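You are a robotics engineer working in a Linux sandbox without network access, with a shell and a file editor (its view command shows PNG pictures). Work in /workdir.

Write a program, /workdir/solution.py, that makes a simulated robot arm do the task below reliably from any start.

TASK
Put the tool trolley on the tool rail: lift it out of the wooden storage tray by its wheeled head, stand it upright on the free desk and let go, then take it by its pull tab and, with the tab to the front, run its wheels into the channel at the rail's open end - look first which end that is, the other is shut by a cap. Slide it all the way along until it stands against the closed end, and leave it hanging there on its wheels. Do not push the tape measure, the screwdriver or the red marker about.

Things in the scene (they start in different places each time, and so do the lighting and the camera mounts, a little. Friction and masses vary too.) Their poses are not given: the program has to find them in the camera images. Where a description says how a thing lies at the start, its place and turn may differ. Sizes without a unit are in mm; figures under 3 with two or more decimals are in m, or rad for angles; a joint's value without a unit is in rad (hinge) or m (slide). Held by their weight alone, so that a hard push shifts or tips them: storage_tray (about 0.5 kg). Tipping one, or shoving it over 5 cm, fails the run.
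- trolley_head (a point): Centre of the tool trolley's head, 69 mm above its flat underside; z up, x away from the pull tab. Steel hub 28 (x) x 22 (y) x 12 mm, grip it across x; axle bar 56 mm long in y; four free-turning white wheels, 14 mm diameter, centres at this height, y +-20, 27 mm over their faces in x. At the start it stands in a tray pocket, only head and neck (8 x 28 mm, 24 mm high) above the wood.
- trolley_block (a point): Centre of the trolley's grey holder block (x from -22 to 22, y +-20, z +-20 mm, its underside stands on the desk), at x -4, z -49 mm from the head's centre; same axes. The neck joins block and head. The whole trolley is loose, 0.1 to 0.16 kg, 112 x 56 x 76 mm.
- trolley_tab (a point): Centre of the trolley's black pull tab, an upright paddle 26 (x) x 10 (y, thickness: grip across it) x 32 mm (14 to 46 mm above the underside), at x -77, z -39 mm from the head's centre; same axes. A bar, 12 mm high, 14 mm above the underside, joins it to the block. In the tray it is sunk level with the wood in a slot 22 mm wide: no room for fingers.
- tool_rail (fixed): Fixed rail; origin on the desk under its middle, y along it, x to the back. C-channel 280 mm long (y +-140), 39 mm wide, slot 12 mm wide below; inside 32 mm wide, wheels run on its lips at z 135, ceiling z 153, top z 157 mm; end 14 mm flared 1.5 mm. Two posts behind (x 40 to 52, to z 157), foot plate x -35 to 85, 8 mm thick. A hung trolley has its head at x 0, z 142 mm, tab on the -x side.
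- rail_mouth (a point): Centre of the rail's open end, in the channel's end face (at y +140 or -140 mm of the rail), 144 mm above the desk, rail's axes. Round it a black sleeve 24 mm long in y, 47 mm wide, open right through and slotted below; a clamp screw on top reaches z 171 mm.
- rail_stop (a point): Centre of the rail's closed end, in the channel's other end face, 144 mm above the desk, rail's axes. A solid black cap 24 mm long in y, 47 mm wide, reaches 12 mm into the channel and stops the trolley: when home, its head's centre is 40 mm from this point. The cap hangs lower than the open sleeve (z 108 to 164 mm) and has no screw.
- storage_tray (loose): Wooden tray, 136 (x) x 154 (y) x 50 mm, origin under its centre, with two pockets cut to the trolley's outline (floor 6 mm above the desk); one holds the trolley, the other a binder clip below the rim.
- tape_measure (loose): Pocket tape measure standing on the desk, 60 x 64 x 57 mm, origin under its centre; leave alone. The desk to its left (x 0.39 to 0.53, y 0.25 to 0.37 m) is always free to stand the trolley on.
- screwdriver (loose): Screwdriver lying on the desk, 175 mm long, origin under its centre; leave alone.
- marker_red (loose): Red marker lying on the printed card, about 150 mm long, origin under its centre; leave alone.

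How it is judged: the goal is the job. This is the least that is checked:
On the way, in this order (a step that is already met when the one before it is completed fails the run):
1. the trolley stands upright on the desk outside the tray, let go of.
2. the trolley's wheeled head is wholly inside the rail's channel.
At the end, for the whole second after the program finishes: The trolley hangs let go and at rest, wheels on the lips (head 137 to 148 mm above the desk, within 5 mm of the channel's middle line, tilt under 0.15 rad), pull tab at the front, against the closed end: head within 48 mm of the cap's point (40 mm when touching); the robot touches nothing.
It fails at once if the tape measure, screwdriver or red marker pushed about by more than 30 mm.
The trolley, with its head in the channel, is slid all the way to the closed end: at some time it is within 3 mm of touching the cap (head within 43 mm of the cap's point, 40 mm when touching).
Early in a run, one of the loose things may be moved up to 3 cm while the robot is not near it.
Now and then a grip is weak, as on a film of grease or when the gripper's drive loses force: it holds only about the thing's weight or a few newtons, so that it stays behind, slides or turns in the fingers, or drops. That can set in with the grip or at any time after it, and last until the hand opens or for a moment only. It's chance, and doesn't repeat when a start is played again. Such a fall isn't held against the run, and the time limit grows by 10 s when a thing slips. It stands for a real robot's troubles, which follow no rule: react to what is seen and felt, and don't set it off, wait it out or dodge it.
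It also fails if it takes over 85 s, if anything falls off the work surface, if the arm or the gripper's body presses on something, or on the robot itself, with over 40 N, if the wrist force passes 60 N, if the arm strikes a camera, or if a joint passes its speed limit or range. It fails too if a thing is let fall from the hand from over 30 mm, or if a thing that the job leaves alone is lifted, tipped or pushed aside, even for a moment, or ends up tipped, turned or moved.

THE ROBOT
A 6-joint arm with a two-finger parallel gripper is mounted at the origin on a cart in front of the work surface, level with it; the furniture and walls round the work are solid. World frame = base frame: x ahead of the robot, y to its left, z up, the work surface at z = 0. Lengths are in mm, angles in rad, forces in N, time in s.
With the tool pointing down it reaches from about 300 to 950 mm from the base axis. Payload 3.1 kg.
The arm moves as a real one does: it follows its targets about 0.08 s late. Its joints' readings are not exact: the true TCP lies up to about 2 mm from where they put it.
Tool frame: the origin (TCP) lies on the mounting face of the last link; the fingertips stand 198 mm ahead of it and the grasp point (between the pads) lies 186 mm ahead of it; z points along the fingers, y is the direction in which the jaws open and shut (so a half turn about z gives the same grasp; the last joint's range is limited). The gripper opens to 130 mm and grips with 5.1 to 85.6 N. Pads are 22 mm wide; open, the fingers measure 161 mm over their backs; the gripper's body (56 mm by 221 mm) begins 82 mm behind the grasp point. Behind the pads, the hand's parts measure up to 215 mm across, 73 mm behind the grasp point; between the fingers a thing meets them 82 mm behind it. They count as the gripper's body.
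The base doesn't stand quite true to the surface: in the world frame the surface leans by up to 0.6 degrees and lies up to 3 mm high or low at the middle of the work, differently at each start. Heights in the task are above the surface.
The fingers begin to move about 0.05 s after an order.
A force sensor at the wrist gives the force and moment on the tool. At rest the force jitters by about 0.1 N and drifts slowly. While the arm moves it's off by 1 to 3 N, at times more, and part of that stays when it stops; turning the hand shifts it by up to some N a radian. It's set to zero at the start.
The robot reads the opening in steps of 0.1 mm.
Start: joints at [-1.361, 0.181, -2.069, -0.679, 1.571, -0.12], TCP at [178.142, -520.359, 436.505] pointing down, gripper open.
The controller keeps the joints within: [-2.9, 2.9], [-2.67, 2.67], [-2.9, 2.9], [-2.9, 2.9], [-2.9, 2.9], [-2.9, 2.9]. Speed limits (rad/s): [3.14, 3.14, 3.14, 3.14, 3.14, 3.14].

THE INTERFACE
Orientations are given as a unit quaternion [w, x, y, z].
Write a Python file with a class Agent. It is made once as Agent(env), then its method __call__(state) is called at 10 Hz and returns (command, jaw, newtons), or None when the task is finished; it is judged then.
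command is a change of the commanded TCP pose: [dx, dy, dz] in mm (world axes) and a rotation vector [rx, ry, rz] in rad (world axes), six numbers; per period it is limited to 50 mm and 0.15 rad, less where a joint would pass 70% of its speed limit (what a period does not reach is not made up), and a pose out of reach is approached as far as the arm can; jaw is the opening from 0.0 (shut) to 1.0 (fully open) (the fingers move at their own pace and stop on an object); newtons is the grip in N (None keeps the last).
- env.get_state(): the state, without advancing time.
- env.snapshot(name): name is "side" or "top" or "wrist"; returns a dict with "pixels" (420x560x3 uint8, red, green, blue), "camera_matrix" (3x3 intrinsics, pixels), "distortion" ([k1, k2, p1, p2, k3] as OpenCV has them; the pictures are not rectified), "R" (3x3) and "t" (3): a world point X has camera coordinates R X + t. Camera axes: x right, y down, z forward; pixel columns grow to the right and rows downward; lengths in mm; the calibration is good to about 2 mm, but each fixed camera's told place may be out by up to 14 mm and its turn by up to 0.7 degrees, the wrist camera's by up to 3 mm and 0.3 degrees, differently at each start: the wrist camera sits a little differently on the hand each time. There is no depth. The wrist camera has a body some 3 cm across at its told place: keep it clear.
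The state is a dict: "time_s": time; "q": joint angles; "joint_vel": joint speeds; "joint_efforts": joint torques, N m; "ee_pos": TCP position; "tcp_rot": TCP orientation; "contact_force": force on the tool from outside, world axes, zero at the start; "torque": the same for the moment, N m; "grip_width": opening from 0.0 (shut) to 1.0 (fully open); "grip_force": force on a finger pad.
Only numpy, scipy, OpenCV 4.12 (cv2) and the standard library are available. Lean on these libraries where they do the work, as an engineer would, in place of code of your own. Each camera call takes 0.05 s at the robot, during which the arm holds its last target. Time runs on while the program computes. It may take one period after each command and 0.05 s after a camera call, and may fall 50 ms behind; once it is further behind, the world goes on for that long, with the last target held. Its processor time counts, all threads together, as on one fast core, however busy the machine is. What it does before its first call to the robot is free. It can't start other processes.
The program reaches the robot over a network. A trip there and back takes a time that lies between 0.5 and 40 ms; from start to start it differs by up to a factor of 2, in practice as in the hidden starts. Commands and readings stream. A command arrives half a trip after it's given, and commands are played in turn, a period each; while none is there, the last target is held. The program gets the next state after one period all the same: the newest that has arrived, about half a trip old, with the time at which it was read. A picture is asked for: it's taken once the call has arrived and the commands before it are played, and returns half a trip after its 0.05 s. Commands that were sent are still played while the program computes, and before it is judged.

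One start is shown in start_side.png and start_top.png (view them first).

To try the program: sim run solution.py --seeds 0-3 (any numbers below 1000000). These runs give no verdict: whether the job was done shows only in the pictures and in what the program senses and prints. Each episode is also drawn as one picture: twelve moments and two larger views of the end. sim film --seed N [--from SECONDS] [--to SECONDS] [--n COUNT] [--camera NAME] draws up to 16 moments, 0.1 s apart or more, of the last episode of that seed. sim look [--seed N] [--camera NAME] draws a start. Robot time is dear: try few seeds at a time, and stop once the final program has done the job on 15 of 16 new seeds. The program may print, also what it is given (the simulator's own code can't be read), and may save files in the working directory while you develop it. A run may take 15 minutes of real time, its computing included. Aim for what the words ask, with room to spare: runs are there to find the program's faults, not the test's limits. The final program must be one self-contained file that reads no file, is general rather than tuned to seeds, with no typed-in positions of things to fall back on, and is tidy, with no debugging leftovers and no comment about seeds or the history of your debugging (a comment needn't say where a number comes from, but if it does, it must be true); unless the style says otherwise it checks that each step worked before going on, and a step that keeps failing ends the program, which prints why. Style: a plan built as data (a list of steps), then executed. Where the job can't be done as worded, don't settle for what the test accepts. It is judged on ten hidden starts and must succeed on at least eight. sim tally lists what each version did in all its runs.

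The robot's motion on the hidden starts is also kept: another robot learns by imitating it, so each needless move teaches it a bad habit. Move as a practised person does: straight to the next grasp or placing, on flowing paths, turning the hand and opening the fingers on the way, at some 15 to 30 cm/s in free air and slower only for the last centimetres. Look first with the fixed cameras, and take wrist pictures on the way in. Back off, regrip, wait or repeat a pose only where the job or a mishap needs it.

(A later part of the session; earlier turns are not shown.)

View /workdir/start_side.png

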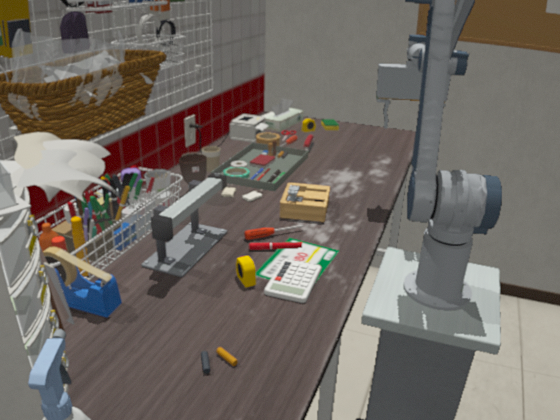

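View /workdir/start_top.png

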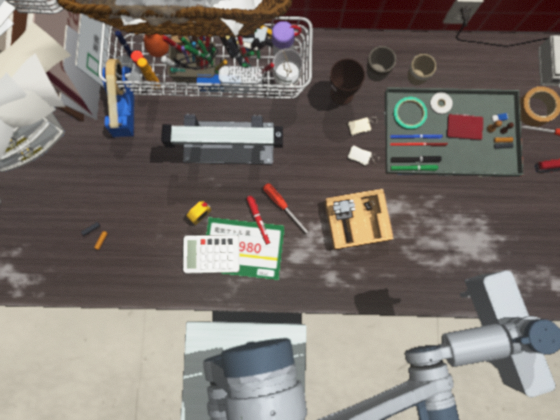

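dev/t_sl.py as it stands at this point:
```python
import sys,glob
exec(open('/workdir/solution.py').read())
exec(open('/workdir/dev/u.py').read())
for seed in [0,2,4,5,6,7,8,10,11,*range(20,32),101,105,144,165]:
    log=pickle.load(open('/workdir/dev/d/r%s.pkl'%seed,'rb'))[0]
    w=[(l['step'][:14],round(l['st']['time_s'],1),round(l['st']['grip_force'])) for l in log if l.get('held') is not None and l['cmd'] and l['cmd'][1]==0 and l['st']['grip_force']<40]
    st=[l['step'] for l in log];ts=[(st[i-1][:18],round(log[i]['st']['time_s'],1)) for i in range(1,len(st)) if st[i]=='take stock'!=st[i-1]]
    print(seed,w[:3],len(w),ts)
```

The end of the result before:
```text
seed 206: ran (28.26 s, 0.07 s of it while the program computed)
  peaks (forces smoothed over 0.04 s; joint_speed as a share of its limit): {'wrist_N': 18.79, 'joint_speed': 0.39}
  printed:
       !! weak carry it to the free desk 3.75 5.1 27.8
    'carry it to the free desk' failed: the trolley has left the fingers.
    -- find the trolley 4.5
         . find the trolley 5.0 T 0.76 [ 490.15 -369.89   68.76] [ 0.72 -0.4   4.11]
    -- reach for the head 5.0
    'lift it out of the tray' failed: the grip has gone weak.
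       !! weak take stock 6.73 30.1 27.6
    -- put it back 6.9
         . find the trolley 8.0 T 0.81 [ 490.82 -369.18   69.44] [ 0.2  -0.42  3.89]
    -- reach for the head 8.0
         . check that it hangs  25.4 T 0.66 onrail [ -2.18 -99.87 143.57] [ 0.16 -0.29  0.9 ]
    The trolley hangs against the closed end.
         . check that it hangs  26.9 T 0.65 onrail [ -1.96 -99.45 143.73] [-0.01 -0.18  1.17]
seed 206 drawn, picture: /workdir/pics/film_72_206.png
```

```bash
cd /workdir && md5sum solution.py && sim run solution.py --seeds 300-305
```

```text
38e2635b92307d4d2584242e012bd3d2  solution.py
seed 300: ran (20.77 s)
  peaks (forces smoothed over 0.04 s; joint_speed as a share of its limit): {'wrist_N': 21.61, 'joint_speed': 0.43}
  printed:
    The trolley hangs against the closed end.
seed 301: ran (22.37 s)
  peaks (forces smoothed over 0.04 s; joint_speed as a share of its limit): {'wrist_N': 19.9, 'joint_speed': 0.38}
  printed:
    The trolley hangs against the closed end.
seed 302: ran (22.1 s)
  peaks (forces smoothed over 0.04 s; joint_speed as a share of its limit): {'wrist_N': 15.08, 'joint_speed': 0.39}
  printed:
    The trolley hangs against the closed end.
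seed 303: ran (22.92 s, 0.17 s of it while the program computed)
  peaks (forces smoothed over 0.04 s; joint_speed as a share of its limit): {'wrist_N': 20.9, 'joint_speed': 0.38}
  printed:
    The trolley hangs against the closed end.
seed 304: ran (23.23 s)
  peaks (forces smoothed over 0.04 s; joint_speed as a share of its limit): {'wrist_N': 12.55, 'joint_speed': 0.39}
  printed:
    The trolley hangs against the closed end.
seed 305: ran (21.06 s)
  peaks (forces smoothed over 0.04 s; joint_speed as a share of its limit): {'wrist_N': 17.33, 'joint_speed': 0.39}
  printed:
    The trolley hangs against the closed end.
seed 300 drawn, picture: /workdir/pics/film_78_300.png
seed 301 drawn, picture: /workdir/pics/film_78_301.png
seed 302 drawn, picture: /workdir/pics/film_78_302.png
seed 303 drawn, picture: /workdir/pics/film_78_303.png
seed 304 drawn, picture: /workdir/pics/film_78_304.png
seed 305 drawn, picture: /workdir/pics/film_78_305.png
6 run
```

```bash
cd /workdir && sim run solution.py --seeds 306-310
```

```text
seed 306: ran (22.25 s)
  peaks (forces smoothed over 0.04 s; joint_speed as a share of its limit): {'wrist_N': 20.98, 'joint_speed': 0.39}
  printed:
    The trolley hangs against the closed end.
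seed 307: ran (22.44 s)
  peaks (forces smoothed over 0.04 s; joint_speed as a share of its limit): {'wrist_N': 14.74, 'joint_speed': 0.35}
  printed:
    The trolley hangs against the closed end.
seed 308: ran (24.42 s)
  peaks (forces smoothed over 0.04 s; joint_speed as a share of its limit): {'wrist_N': 16.27, 'joint_speed': 0.39}
  printed:
    'lift it by the tab' failed: the grip has gone weak.
    The trolley hangs against the closed end.
seed 309: stopped at 14.23 s: the arm or the gripper's body pressed on something with over 40 N (arm wrist2 on wicker_basket_c0) (14.23 s, 1.43 s of it while the program computed)
  peaks (forces smoothed over 0.04 s; joint_speed as a share of its limit): {'wrist_N': 15.2, 'joint_speed': 0.61}
  printed:
    'reach for the tab' failed: the trolley is not where it was.
seed 310: ran (22.07 s)
  peaks (forces smoothed over 0.04 s; joint_speed as a share of its limit): {'wrist_N': 20.77, 'joint_speed': 0.39}
  printed:
    The trolley hangs against the closed end.
seed 306 drawn, picture: /workdir/pics/film_83_306.png
seed 307 drawn, picture: /workdir/pics/film_83_307.png
seed 308 drawn, picture: /workdir/pics/film_83_308.png
seed 309 drawn, picture: /workdir/pics/film_83_309.png
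seed 310 drawn, picture: /workdir/pics/film_83_310.png
5 run
```

```bash
cd /workdir && sim film --seed 309 --from 5 --to 14.2 --n 16 --camera wrist
```

View /workdir/pics/film_83_309.png

```text
picture: /workdir/pics/part_5_309.png
```

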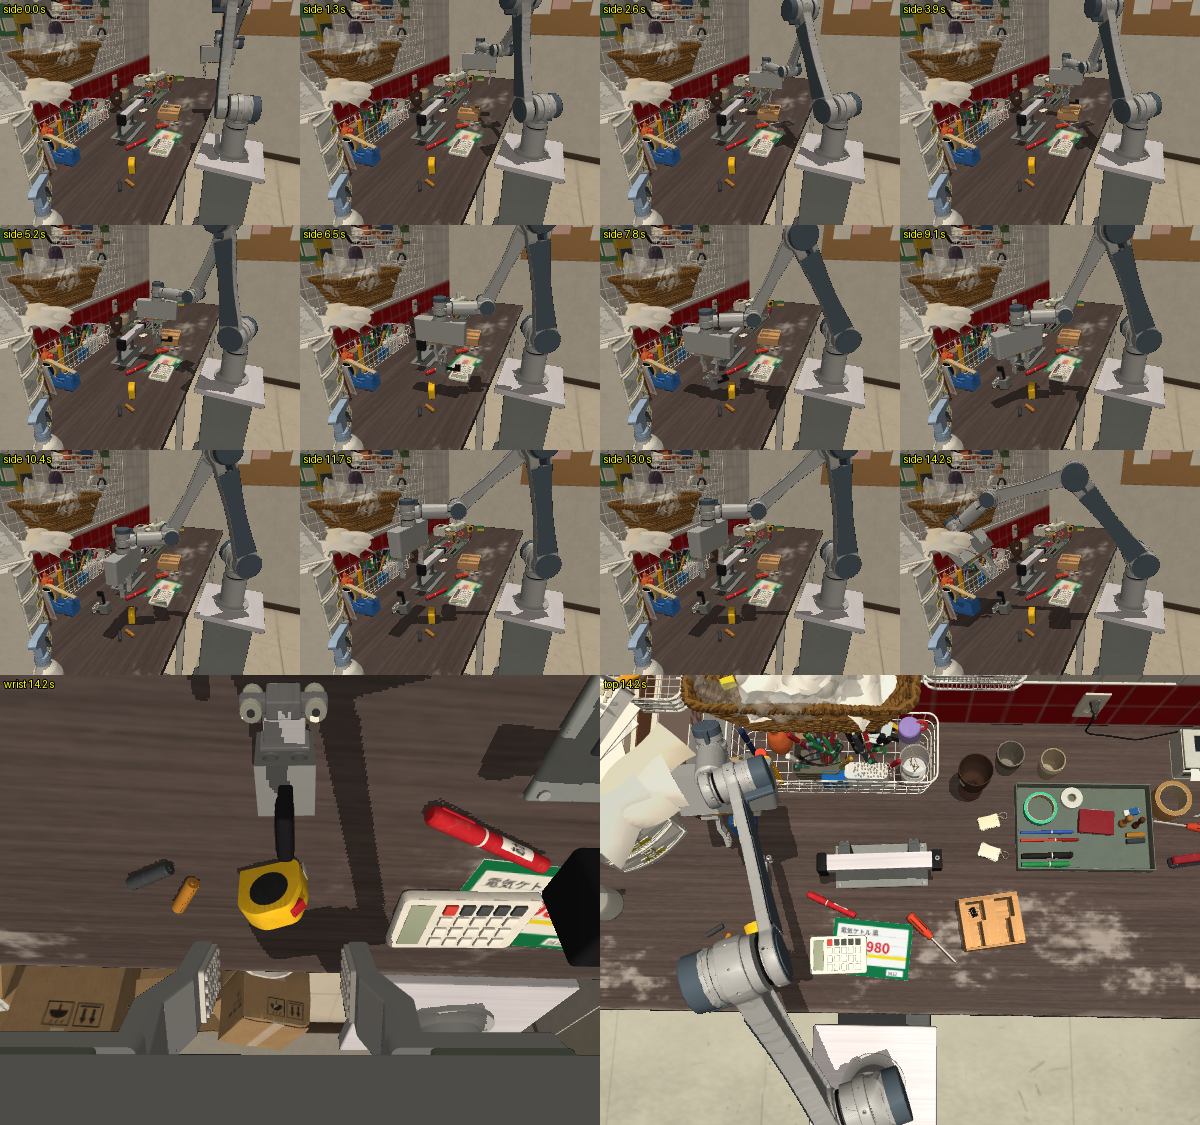

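View /workdir/pics/part_5_309.png

```bash
cd /workdir && sim film --seed 309 --from 7.0 --to 9.2 --n 16 --camera wrist; sim film --seed 309 --from 0 --to 9 --n 4 --camera top
```

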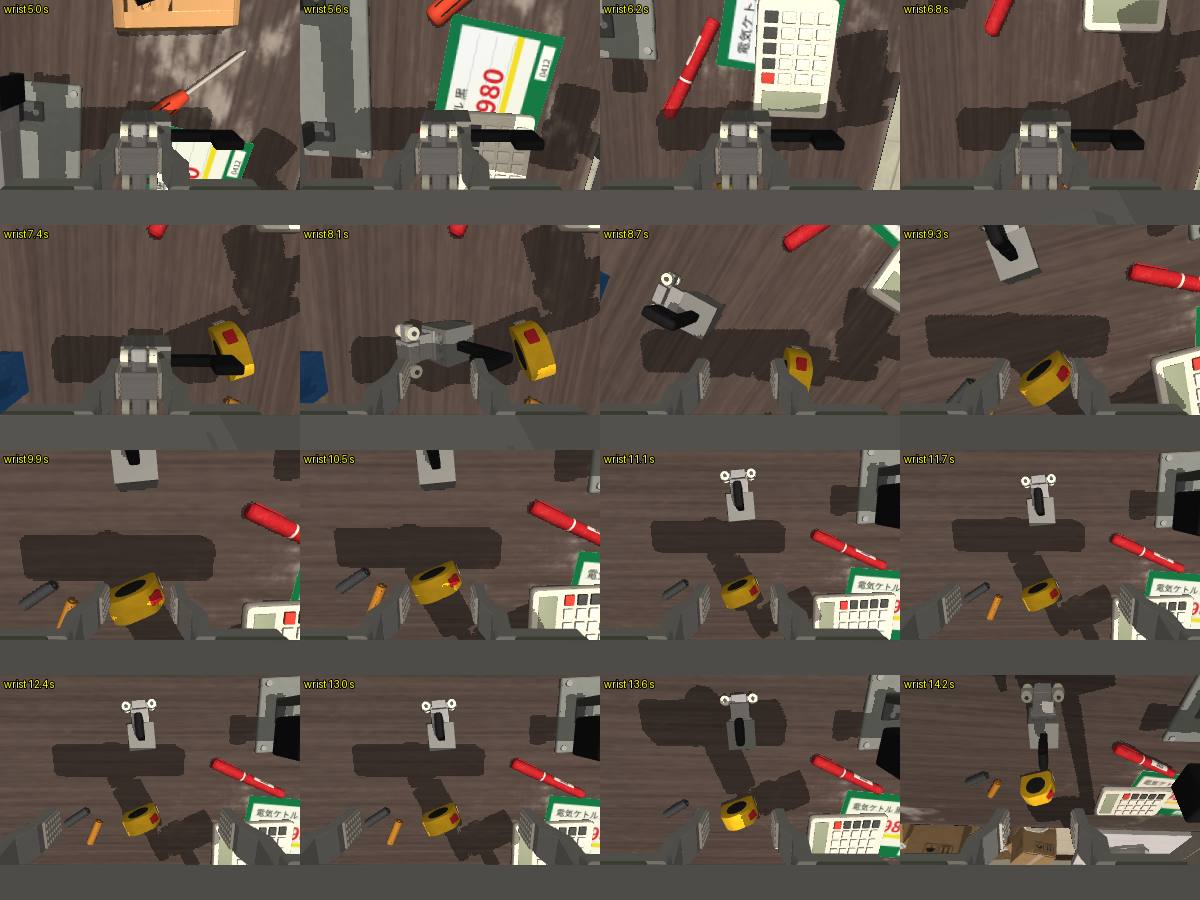

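```text
picture: /workdir/pics/part_6_309.png
picture: /workdir/pics/part_7_309.png
```

View /workdir/pics/part_6_309.png

View /workdir/pics/part_7_309.png

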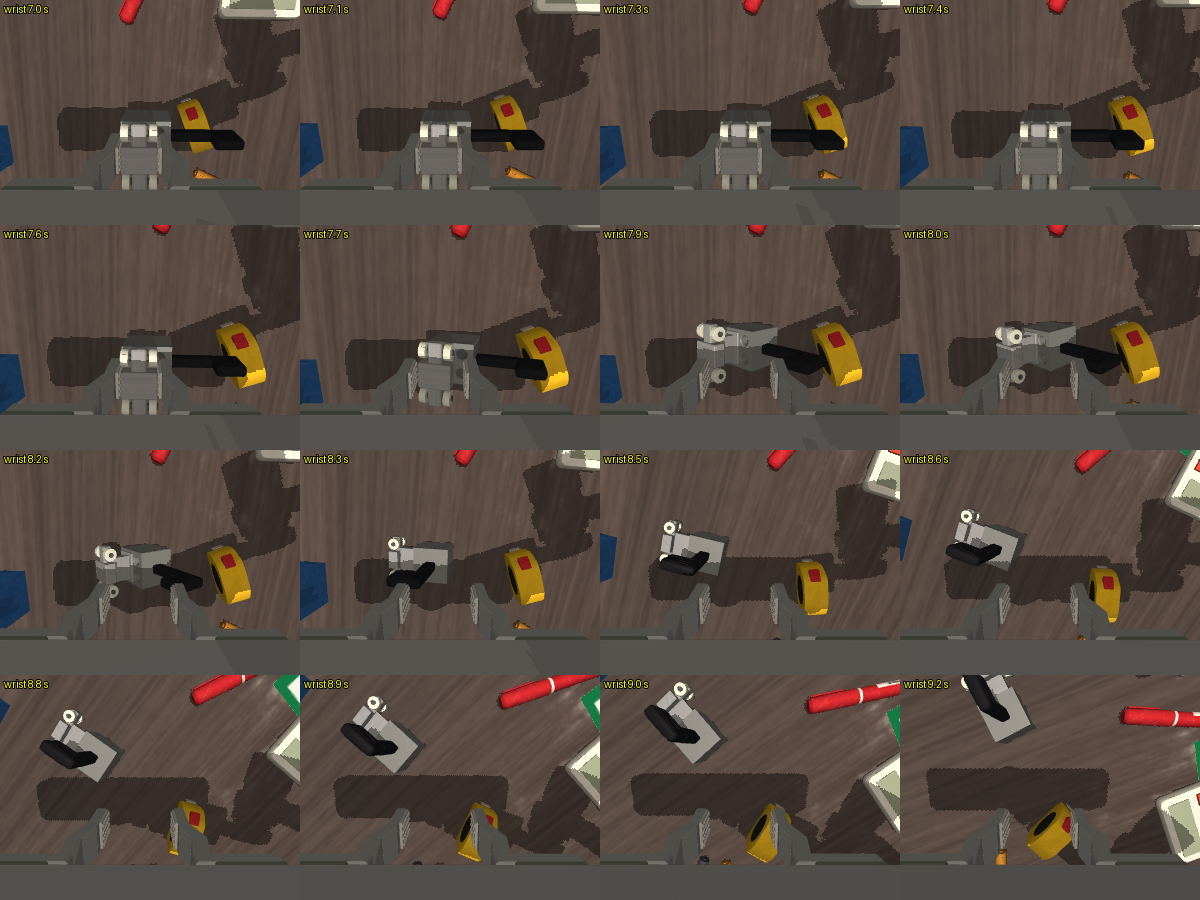

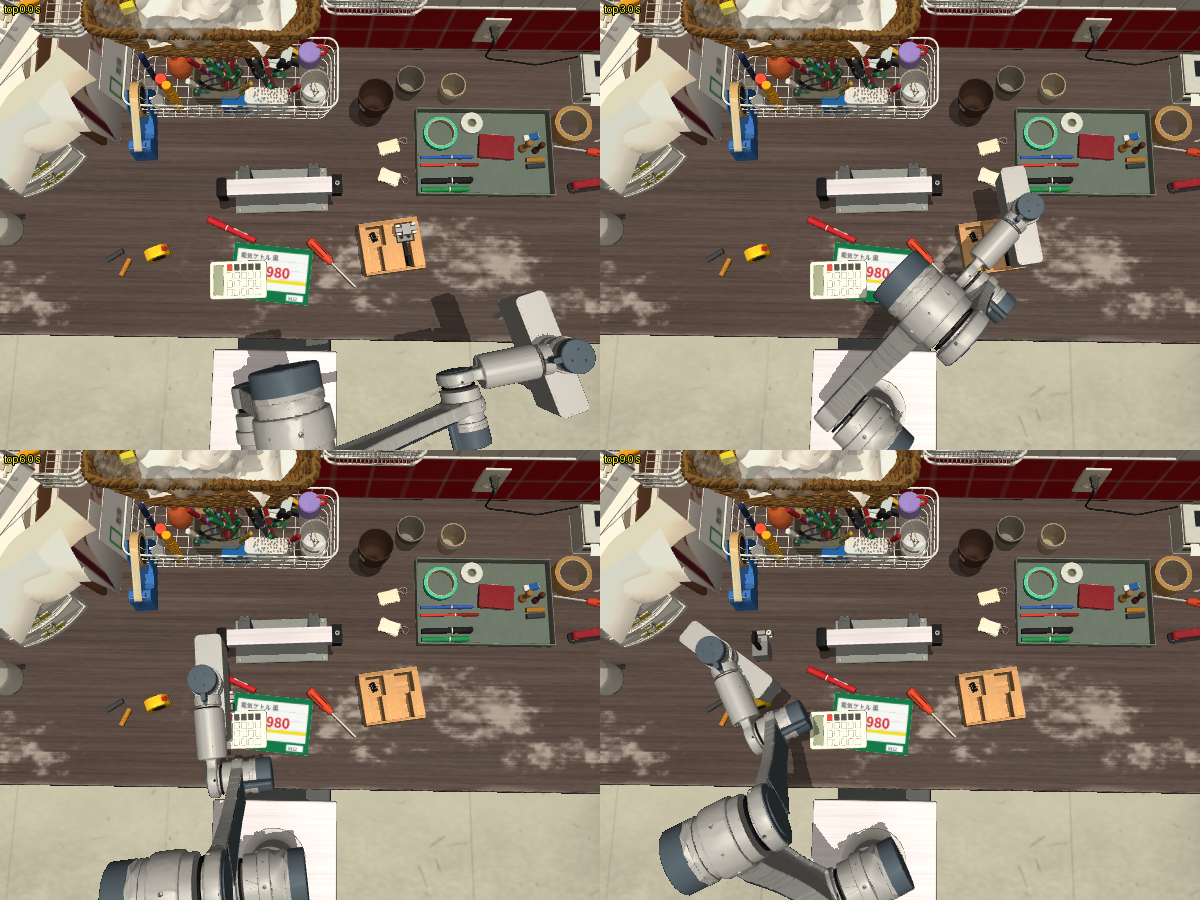

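```bash
cd /workdir && ls dev/*.py | tr '\n' ' '; ls dev/d | tr '\n' ' '; cat > dev/cap2.py <<'P'
import pickle
class Agent:
    def __init__(s,env): s.env=env
    def __call__(s,st):
        pickle.dump({n:s.env.snapshot(n) for n in('top','side','wrist')},open('/workdir/dev/d/c309.pkl','wb'))
P
sim run dev/cap2.py --seeds 309; python3 - <<'P'
import pickle
d=pickle.load(open('/workdir/dev/d/s5.pkl','rb'));print(type(d), d.keys() if isinstance(d,dict) else [type(x) for x in d])
P
```

```text
dev/c.py dev/lg.py dev/mA.py dev/mB.py dev/mC.py dev/mD.py dev/mE.py dev/mF.py dev/mG.py dev/mH.py dev/mk.py dev/probe0.py dev/probe1.py dev/pv.py dev/rest.py dev/t1.py dev/t2.py dev/t3.py dev/t_lineup.py dev/t_ms.py dev/t_sc.py dev/t_sl.py dev/t_sl2.py dev/u.py dev/v1.py dev/v1_solution.py dev/vis.py dev/wrap.py p1.pkl r0.pkl r1.pkl r10.pkl r101.pkl r105.pkl r11.pkl r144.pkl r165.pkl r2.pkl r20.pkl r206.pkl r21.pkl r22.pkl r23.pkl r24.pkl r25.pkl r26.pkl r27.pkl r28.pkl r29.pkl r3.pkl r30.pkl r31.pkl r4.pkl r5.pkl r6.pkl r7.pkl r8.pkl r9.pkl s0.pkl s1.pkl s10.pkl s11.pkl s12.pkl s13.pkl s14.pkl s15.pkl s2.pkl s3.pkl s4.pkl s5.pkl s6.pkl s7.pkl s8.pkl s9.pkl seed 309: ran (1.52 s)
  peaks (forces smoothed over 0.04 s; joint_speed as a share of its limit): {'wrist_N': 0.34, 'joint_speed': 0.0}
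1 run
<class 'dict'> dict_keys(['st', 'side', 'top', 'wrist'])
```

```bash
cd /workdir && cat > dev/t_lay.py <<'P'
import glob
exec(open('/workdir/solution.py').read())
exec(open('/workdir/dev/u.py').read())
tops={}
for f in glob.glob('dev/d/[src]*.pkl'):
    d=pickle.load(open(f,'rb'));n=int(f.split('/')[-1][1:-4])
    try: tops[n]=d['top'] if isinstance(d,dict) else [p[2] for p in d[1] if p[1]=='top'][0]
    except Exception as e: pass
pickle.dump(tops,open('dev/tops.pkl','wb'))
T=[]
for n in sorted(tops):
    v=View(tops[n]);r,s=find_rail(v)
    im=v.plan(level(460,200,45,0),160,200,2);m=yellow_mask(im,60)
    k,lab,st,c=cv2.connectedComponentsWithStats(m);i=1+np.argmax(st[1:,4])
    print(n,'rail',r.p[:2].round(),round(r.yaw,2),'end',r((0,152,0))[:2].round(),'tape',(c[i][::-1]*2+(300,0)).round(),st[i,4])
    if n in(309,1,20,101,105,26):
        im=v.plan(level(650,100,0,0),400,500,1.5)[...,::-1].copy()
        cv2.rectangle(im,(int(650/1.5),int(140/1.5)),(int(770/1.5),int(280/1.5)),(0,255,0));T.append(im[::-1,::-1])
grid(T,3)
d=pickle.load(open('dev/d/c309.pkl','rb'))
cv2.imwrite('dev/U.png',np.hstack([cv2.resize(d[n]['pixels'][...,::-1],None,fx=1.8,fy=1.8) for n in('top','side')]))
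P
python3 dev/t_lay.py
```

View /workdir/dev/T.png

View /workdir/dev/U.png

```text
0 rail [600. -47.] -0.2 end [631. 102.] tape [474. 204.] 516
1 rail [606.  27.] 0.2 end [576. 176.] tape [438. 199.] 478
2 rail [566. -49.] 0.02 end [563. 103.] tape [479. 199.] 475
3 rail [506.  36.] 0.04 end [499. 187.] tape [534. 248.] 497
4 rail [632.  26.] 0.04 end [626. 178.] tape [453. 122.] 467
5 rail [521.  86.] -0.2 end [551. 235.] tape [433. 145.] 471
6 rail [625.  73.] 0.18 end [597. 223.] tape [456. 176.] 437
7 rail [633. 149.] -0.11 end [650. 301.] tape [435. 188.] 457
8 rail [523.  31.] 0.11 end [506. 182.] tape [430. 138.] 494
9 rail [630.  40.] -0.12 end [649. 191.] tape [481. 157.] 471
10 rail [644. -25.] -0.06 end [652. 127.] tape [449. 200.] 509
11 rail [582.  -9.] 0.2 end [552. 140.] tape [406. 201.] 473
12 rail [560. 112.] 0.18 end [533. 262.] tape [428. 171.] 472
13 rail [576.  22.] -0.17 end [602. 172.] tape [452. 152.] 464
14 rail [570.  94.] -0.13 end [590. 245.] tape [457. 170.] 508
15 rail [537.  84.] -0.18 end [564. 234.] tape [446. 178.] 472
20 rail [620. 107.] 0.11 end [603. 258.] tape [429. 129.] 522
21 rail [588.   6.] -0.1 end [603. 158.] tape [478. 213.] 465
22 rail [632. -14.] 0.03 end [628. 138.] tape [433. 187.] 488
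23 rail [520. 141.] -0.15 end [542. 291.] tape [429. 182.] 476
24 rail [526.  82.] -0.14 end [546. 233.] tape [444. 171.] 439
25 rail [566.  34.] 0.07 end [555. 185.] tape [419. 165.] 427
26 rail [559. -59.] -0.0 end [560.  93.] tape [416. 163.] 456
27 rail [555. 109.] -0.04 end [561. 261.] tape [441. 183.] 475
28 rail [533.   8.] -0.16 end [558. 158.] tape [450. 161.] 484
29 rail [603.  23.] -0.15 end [625. 173.] tape [445. 131.] 472
30 rail [ 561. -109.] 0.2 end [530.  40.] tape [450. 163.] 470
31 rail [565.  74.] 0.0 end [564. 226.] tape [480. 155.] 481
101 rail [557. 172.] 0.13 end [537. 323.] tape [435. 127.] 492
105 rail [657. 158.] -0.01 end [658. 310.] tape [456. 208.] 474
144 rail [499. -65.] -0.01 end [500.  87.] tape [454. 191.] 461
165 rail [537. -17.] -0.19 end [565. 132.] tape [413. 189.] 478
206 rail [646.  60.] -0.07 end [656. 212.] tape [443. 169.] 479
309 rail [572. -20.] 0.05 end [564. 132.] tape [418. 300.] 511
```

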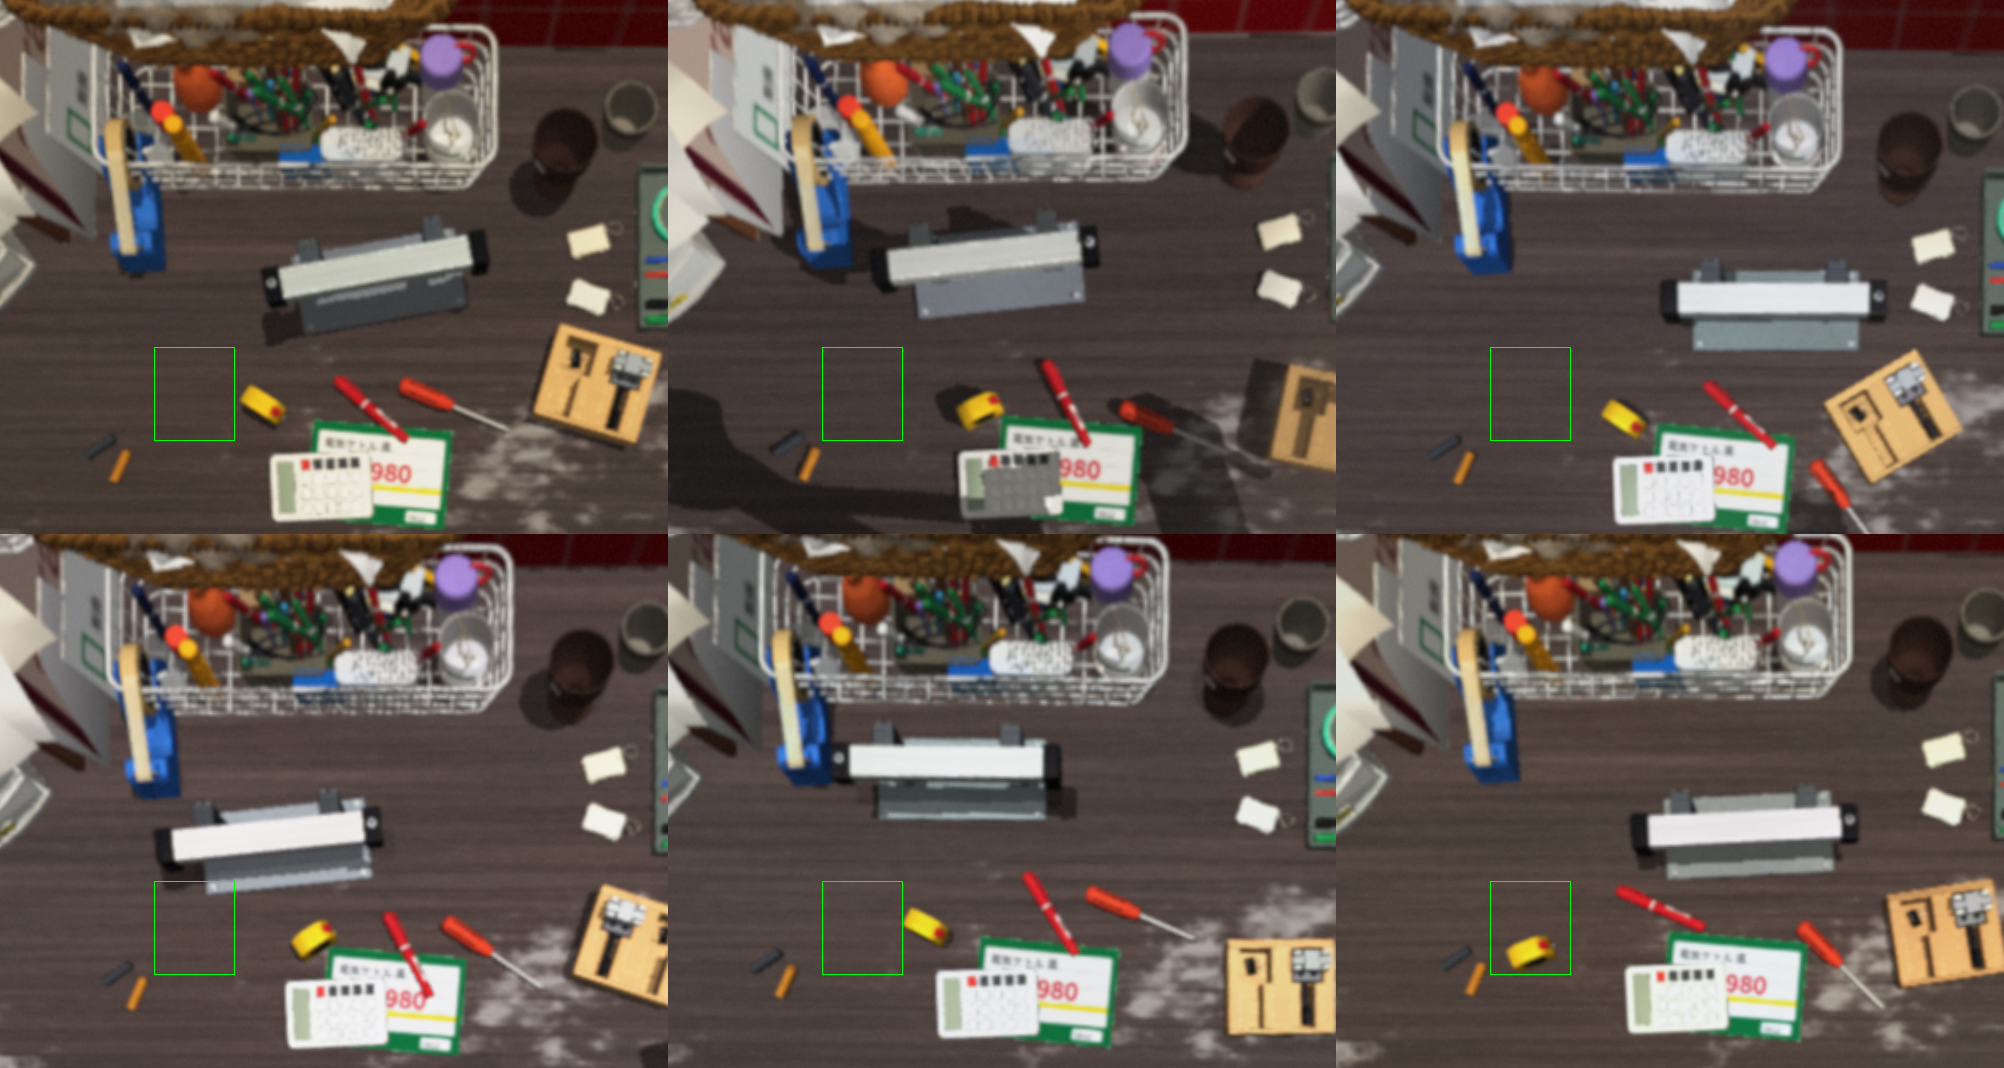

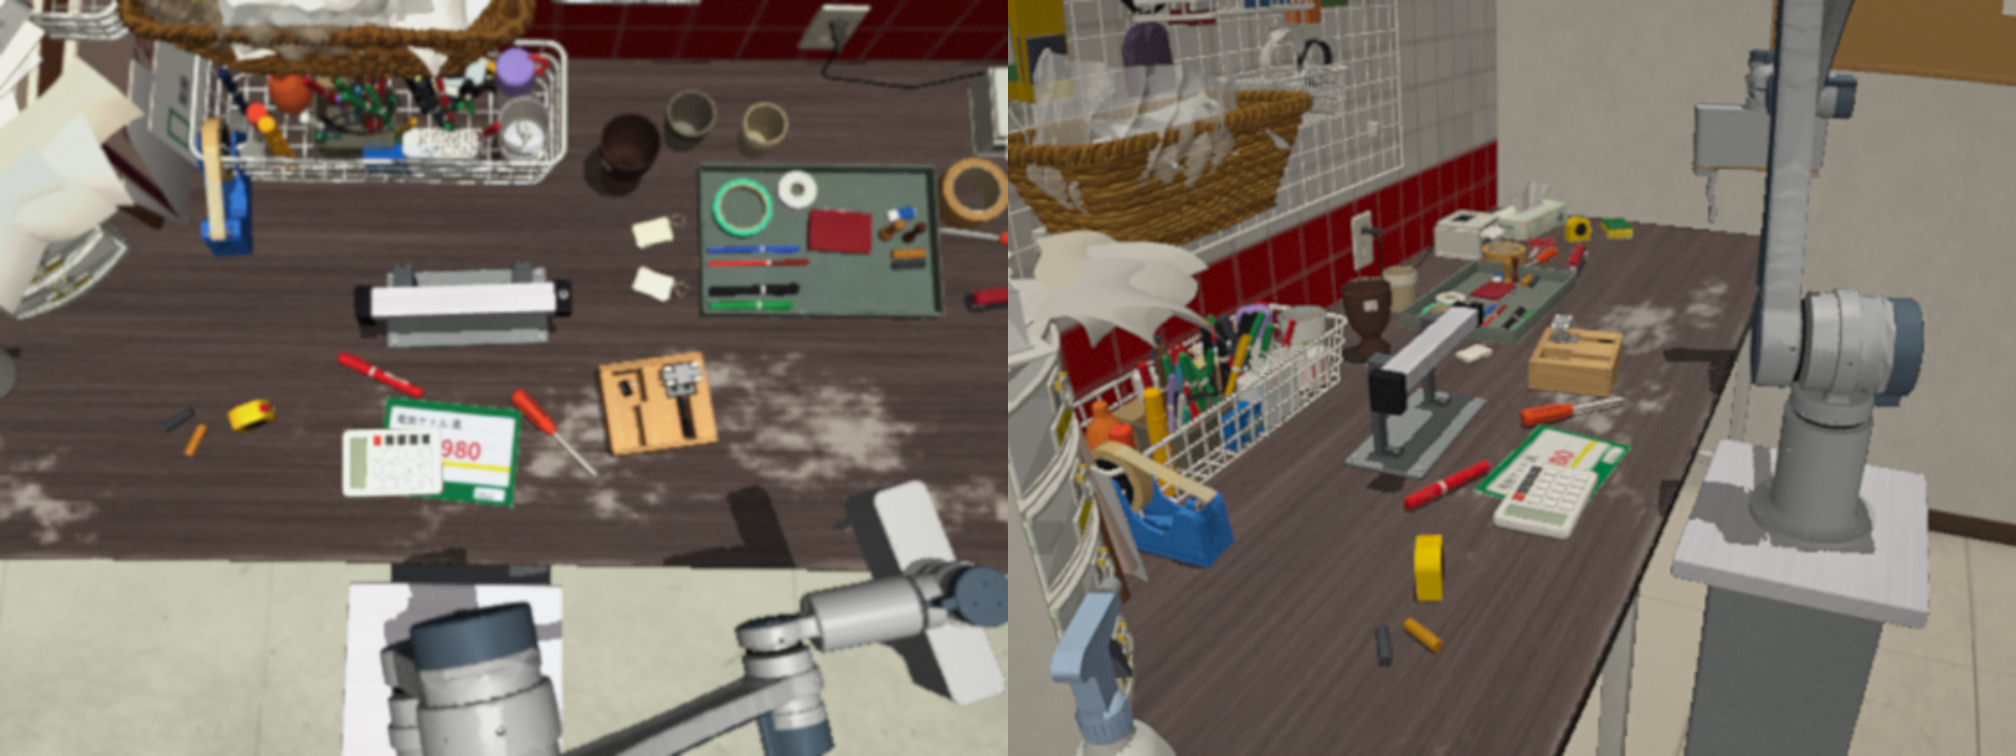

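```bash
cd /workdir && cat > dev/t_tri.py <<'P'
exec(open('/workdir/solution.py').read())
exec(open('/workdir/dev/u.py').read())
d=pickle.load(open('dev/d/c309.pkl','rb'));t,s=View(d['top']),View(d['side'])
print(t.pose.p,s.pose.p)
def ray(v,p):
    n=cv2.undistortPoints(np.float32([[p]])/1.8,v.K,v.distortion)[0,0];return v.pose.p,v.pose.R@np.r_[n,1]
def tri(a,b):
    (p,u),(q,w)=ray(t,a),ray(s,(b[0]-1008,b[1]));k=np.linalg.lstsq(np.c_[u,-w],q-p,rcond=None)[0];return p+k[0]*u,q+k[1]*w
print('wicker corner',tri((520,22),(1305,98)))
print('wire corner',tri((555,165),(1342,322)))
print('dispenser',tri((215,232),(1215,497)))
print('paper',tri((142,108),(1203,262)))
p,u=ray(s,(1115-1008,598));print('bottle ray',[ (p+u*(z-p[2])/u[2]).round() for z in(150,200,250,300)])
p,u=ray(t,(10,375));print('bottle top ray',[ (p+u*(z-p[2])/u[2]).round() for z in(0,100,200)])
P
python3 dev/t_tri.py; grep -n "overview\|clutter\|obstacles" solution.py
```

```text
[ 240.15  -86.43 1417.22] [   5.28 1038.48  650.74]
wicker corner (array([805.18, -92.69, 469.6 ]), array([796.14, -98.11, 464.24]))
wire corner (array([ 801.48, -151.82,   81.37]), array([ 799.15, -152.93,   80.44]))
dispenser (array([689.2 , 360.4 ,  74.02]), array([670.35, 350.39,  64.38]))
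paper (array([731.7 , 349.16, 396.02]), array([667.44, 310.42, 348.56]))
bottle ray [array([553., 619., 150.]), array([498., 661., 200.]), array([443., 703., 250.]), array([389., 745., 300.])]
bottle top ray [array([478., 683.,   0.]), array([461., 628., 100.]), array([444., 574., 200.])]
323:def obstacles(mask):
582:        self.overview = None          # a wrist picture of a mishap, and its obstacle masks by height
821:    def clutter(self, hand):
823:        view, masks = self.overview
850:                cost += 0.03 * max(75 - lowest, 0) + 0.1 * crowding + 0.7 * self.clutter(hand)
1147:        self.overview = view, {60: obstacles(yellow_mask(view.image)), 28: obstacles(red_mask(view.image))}
1152:        return "standing" if self.ready_for_tab() and not self.clutter(self.trolley @ TAB.pose) else "fallen"
```

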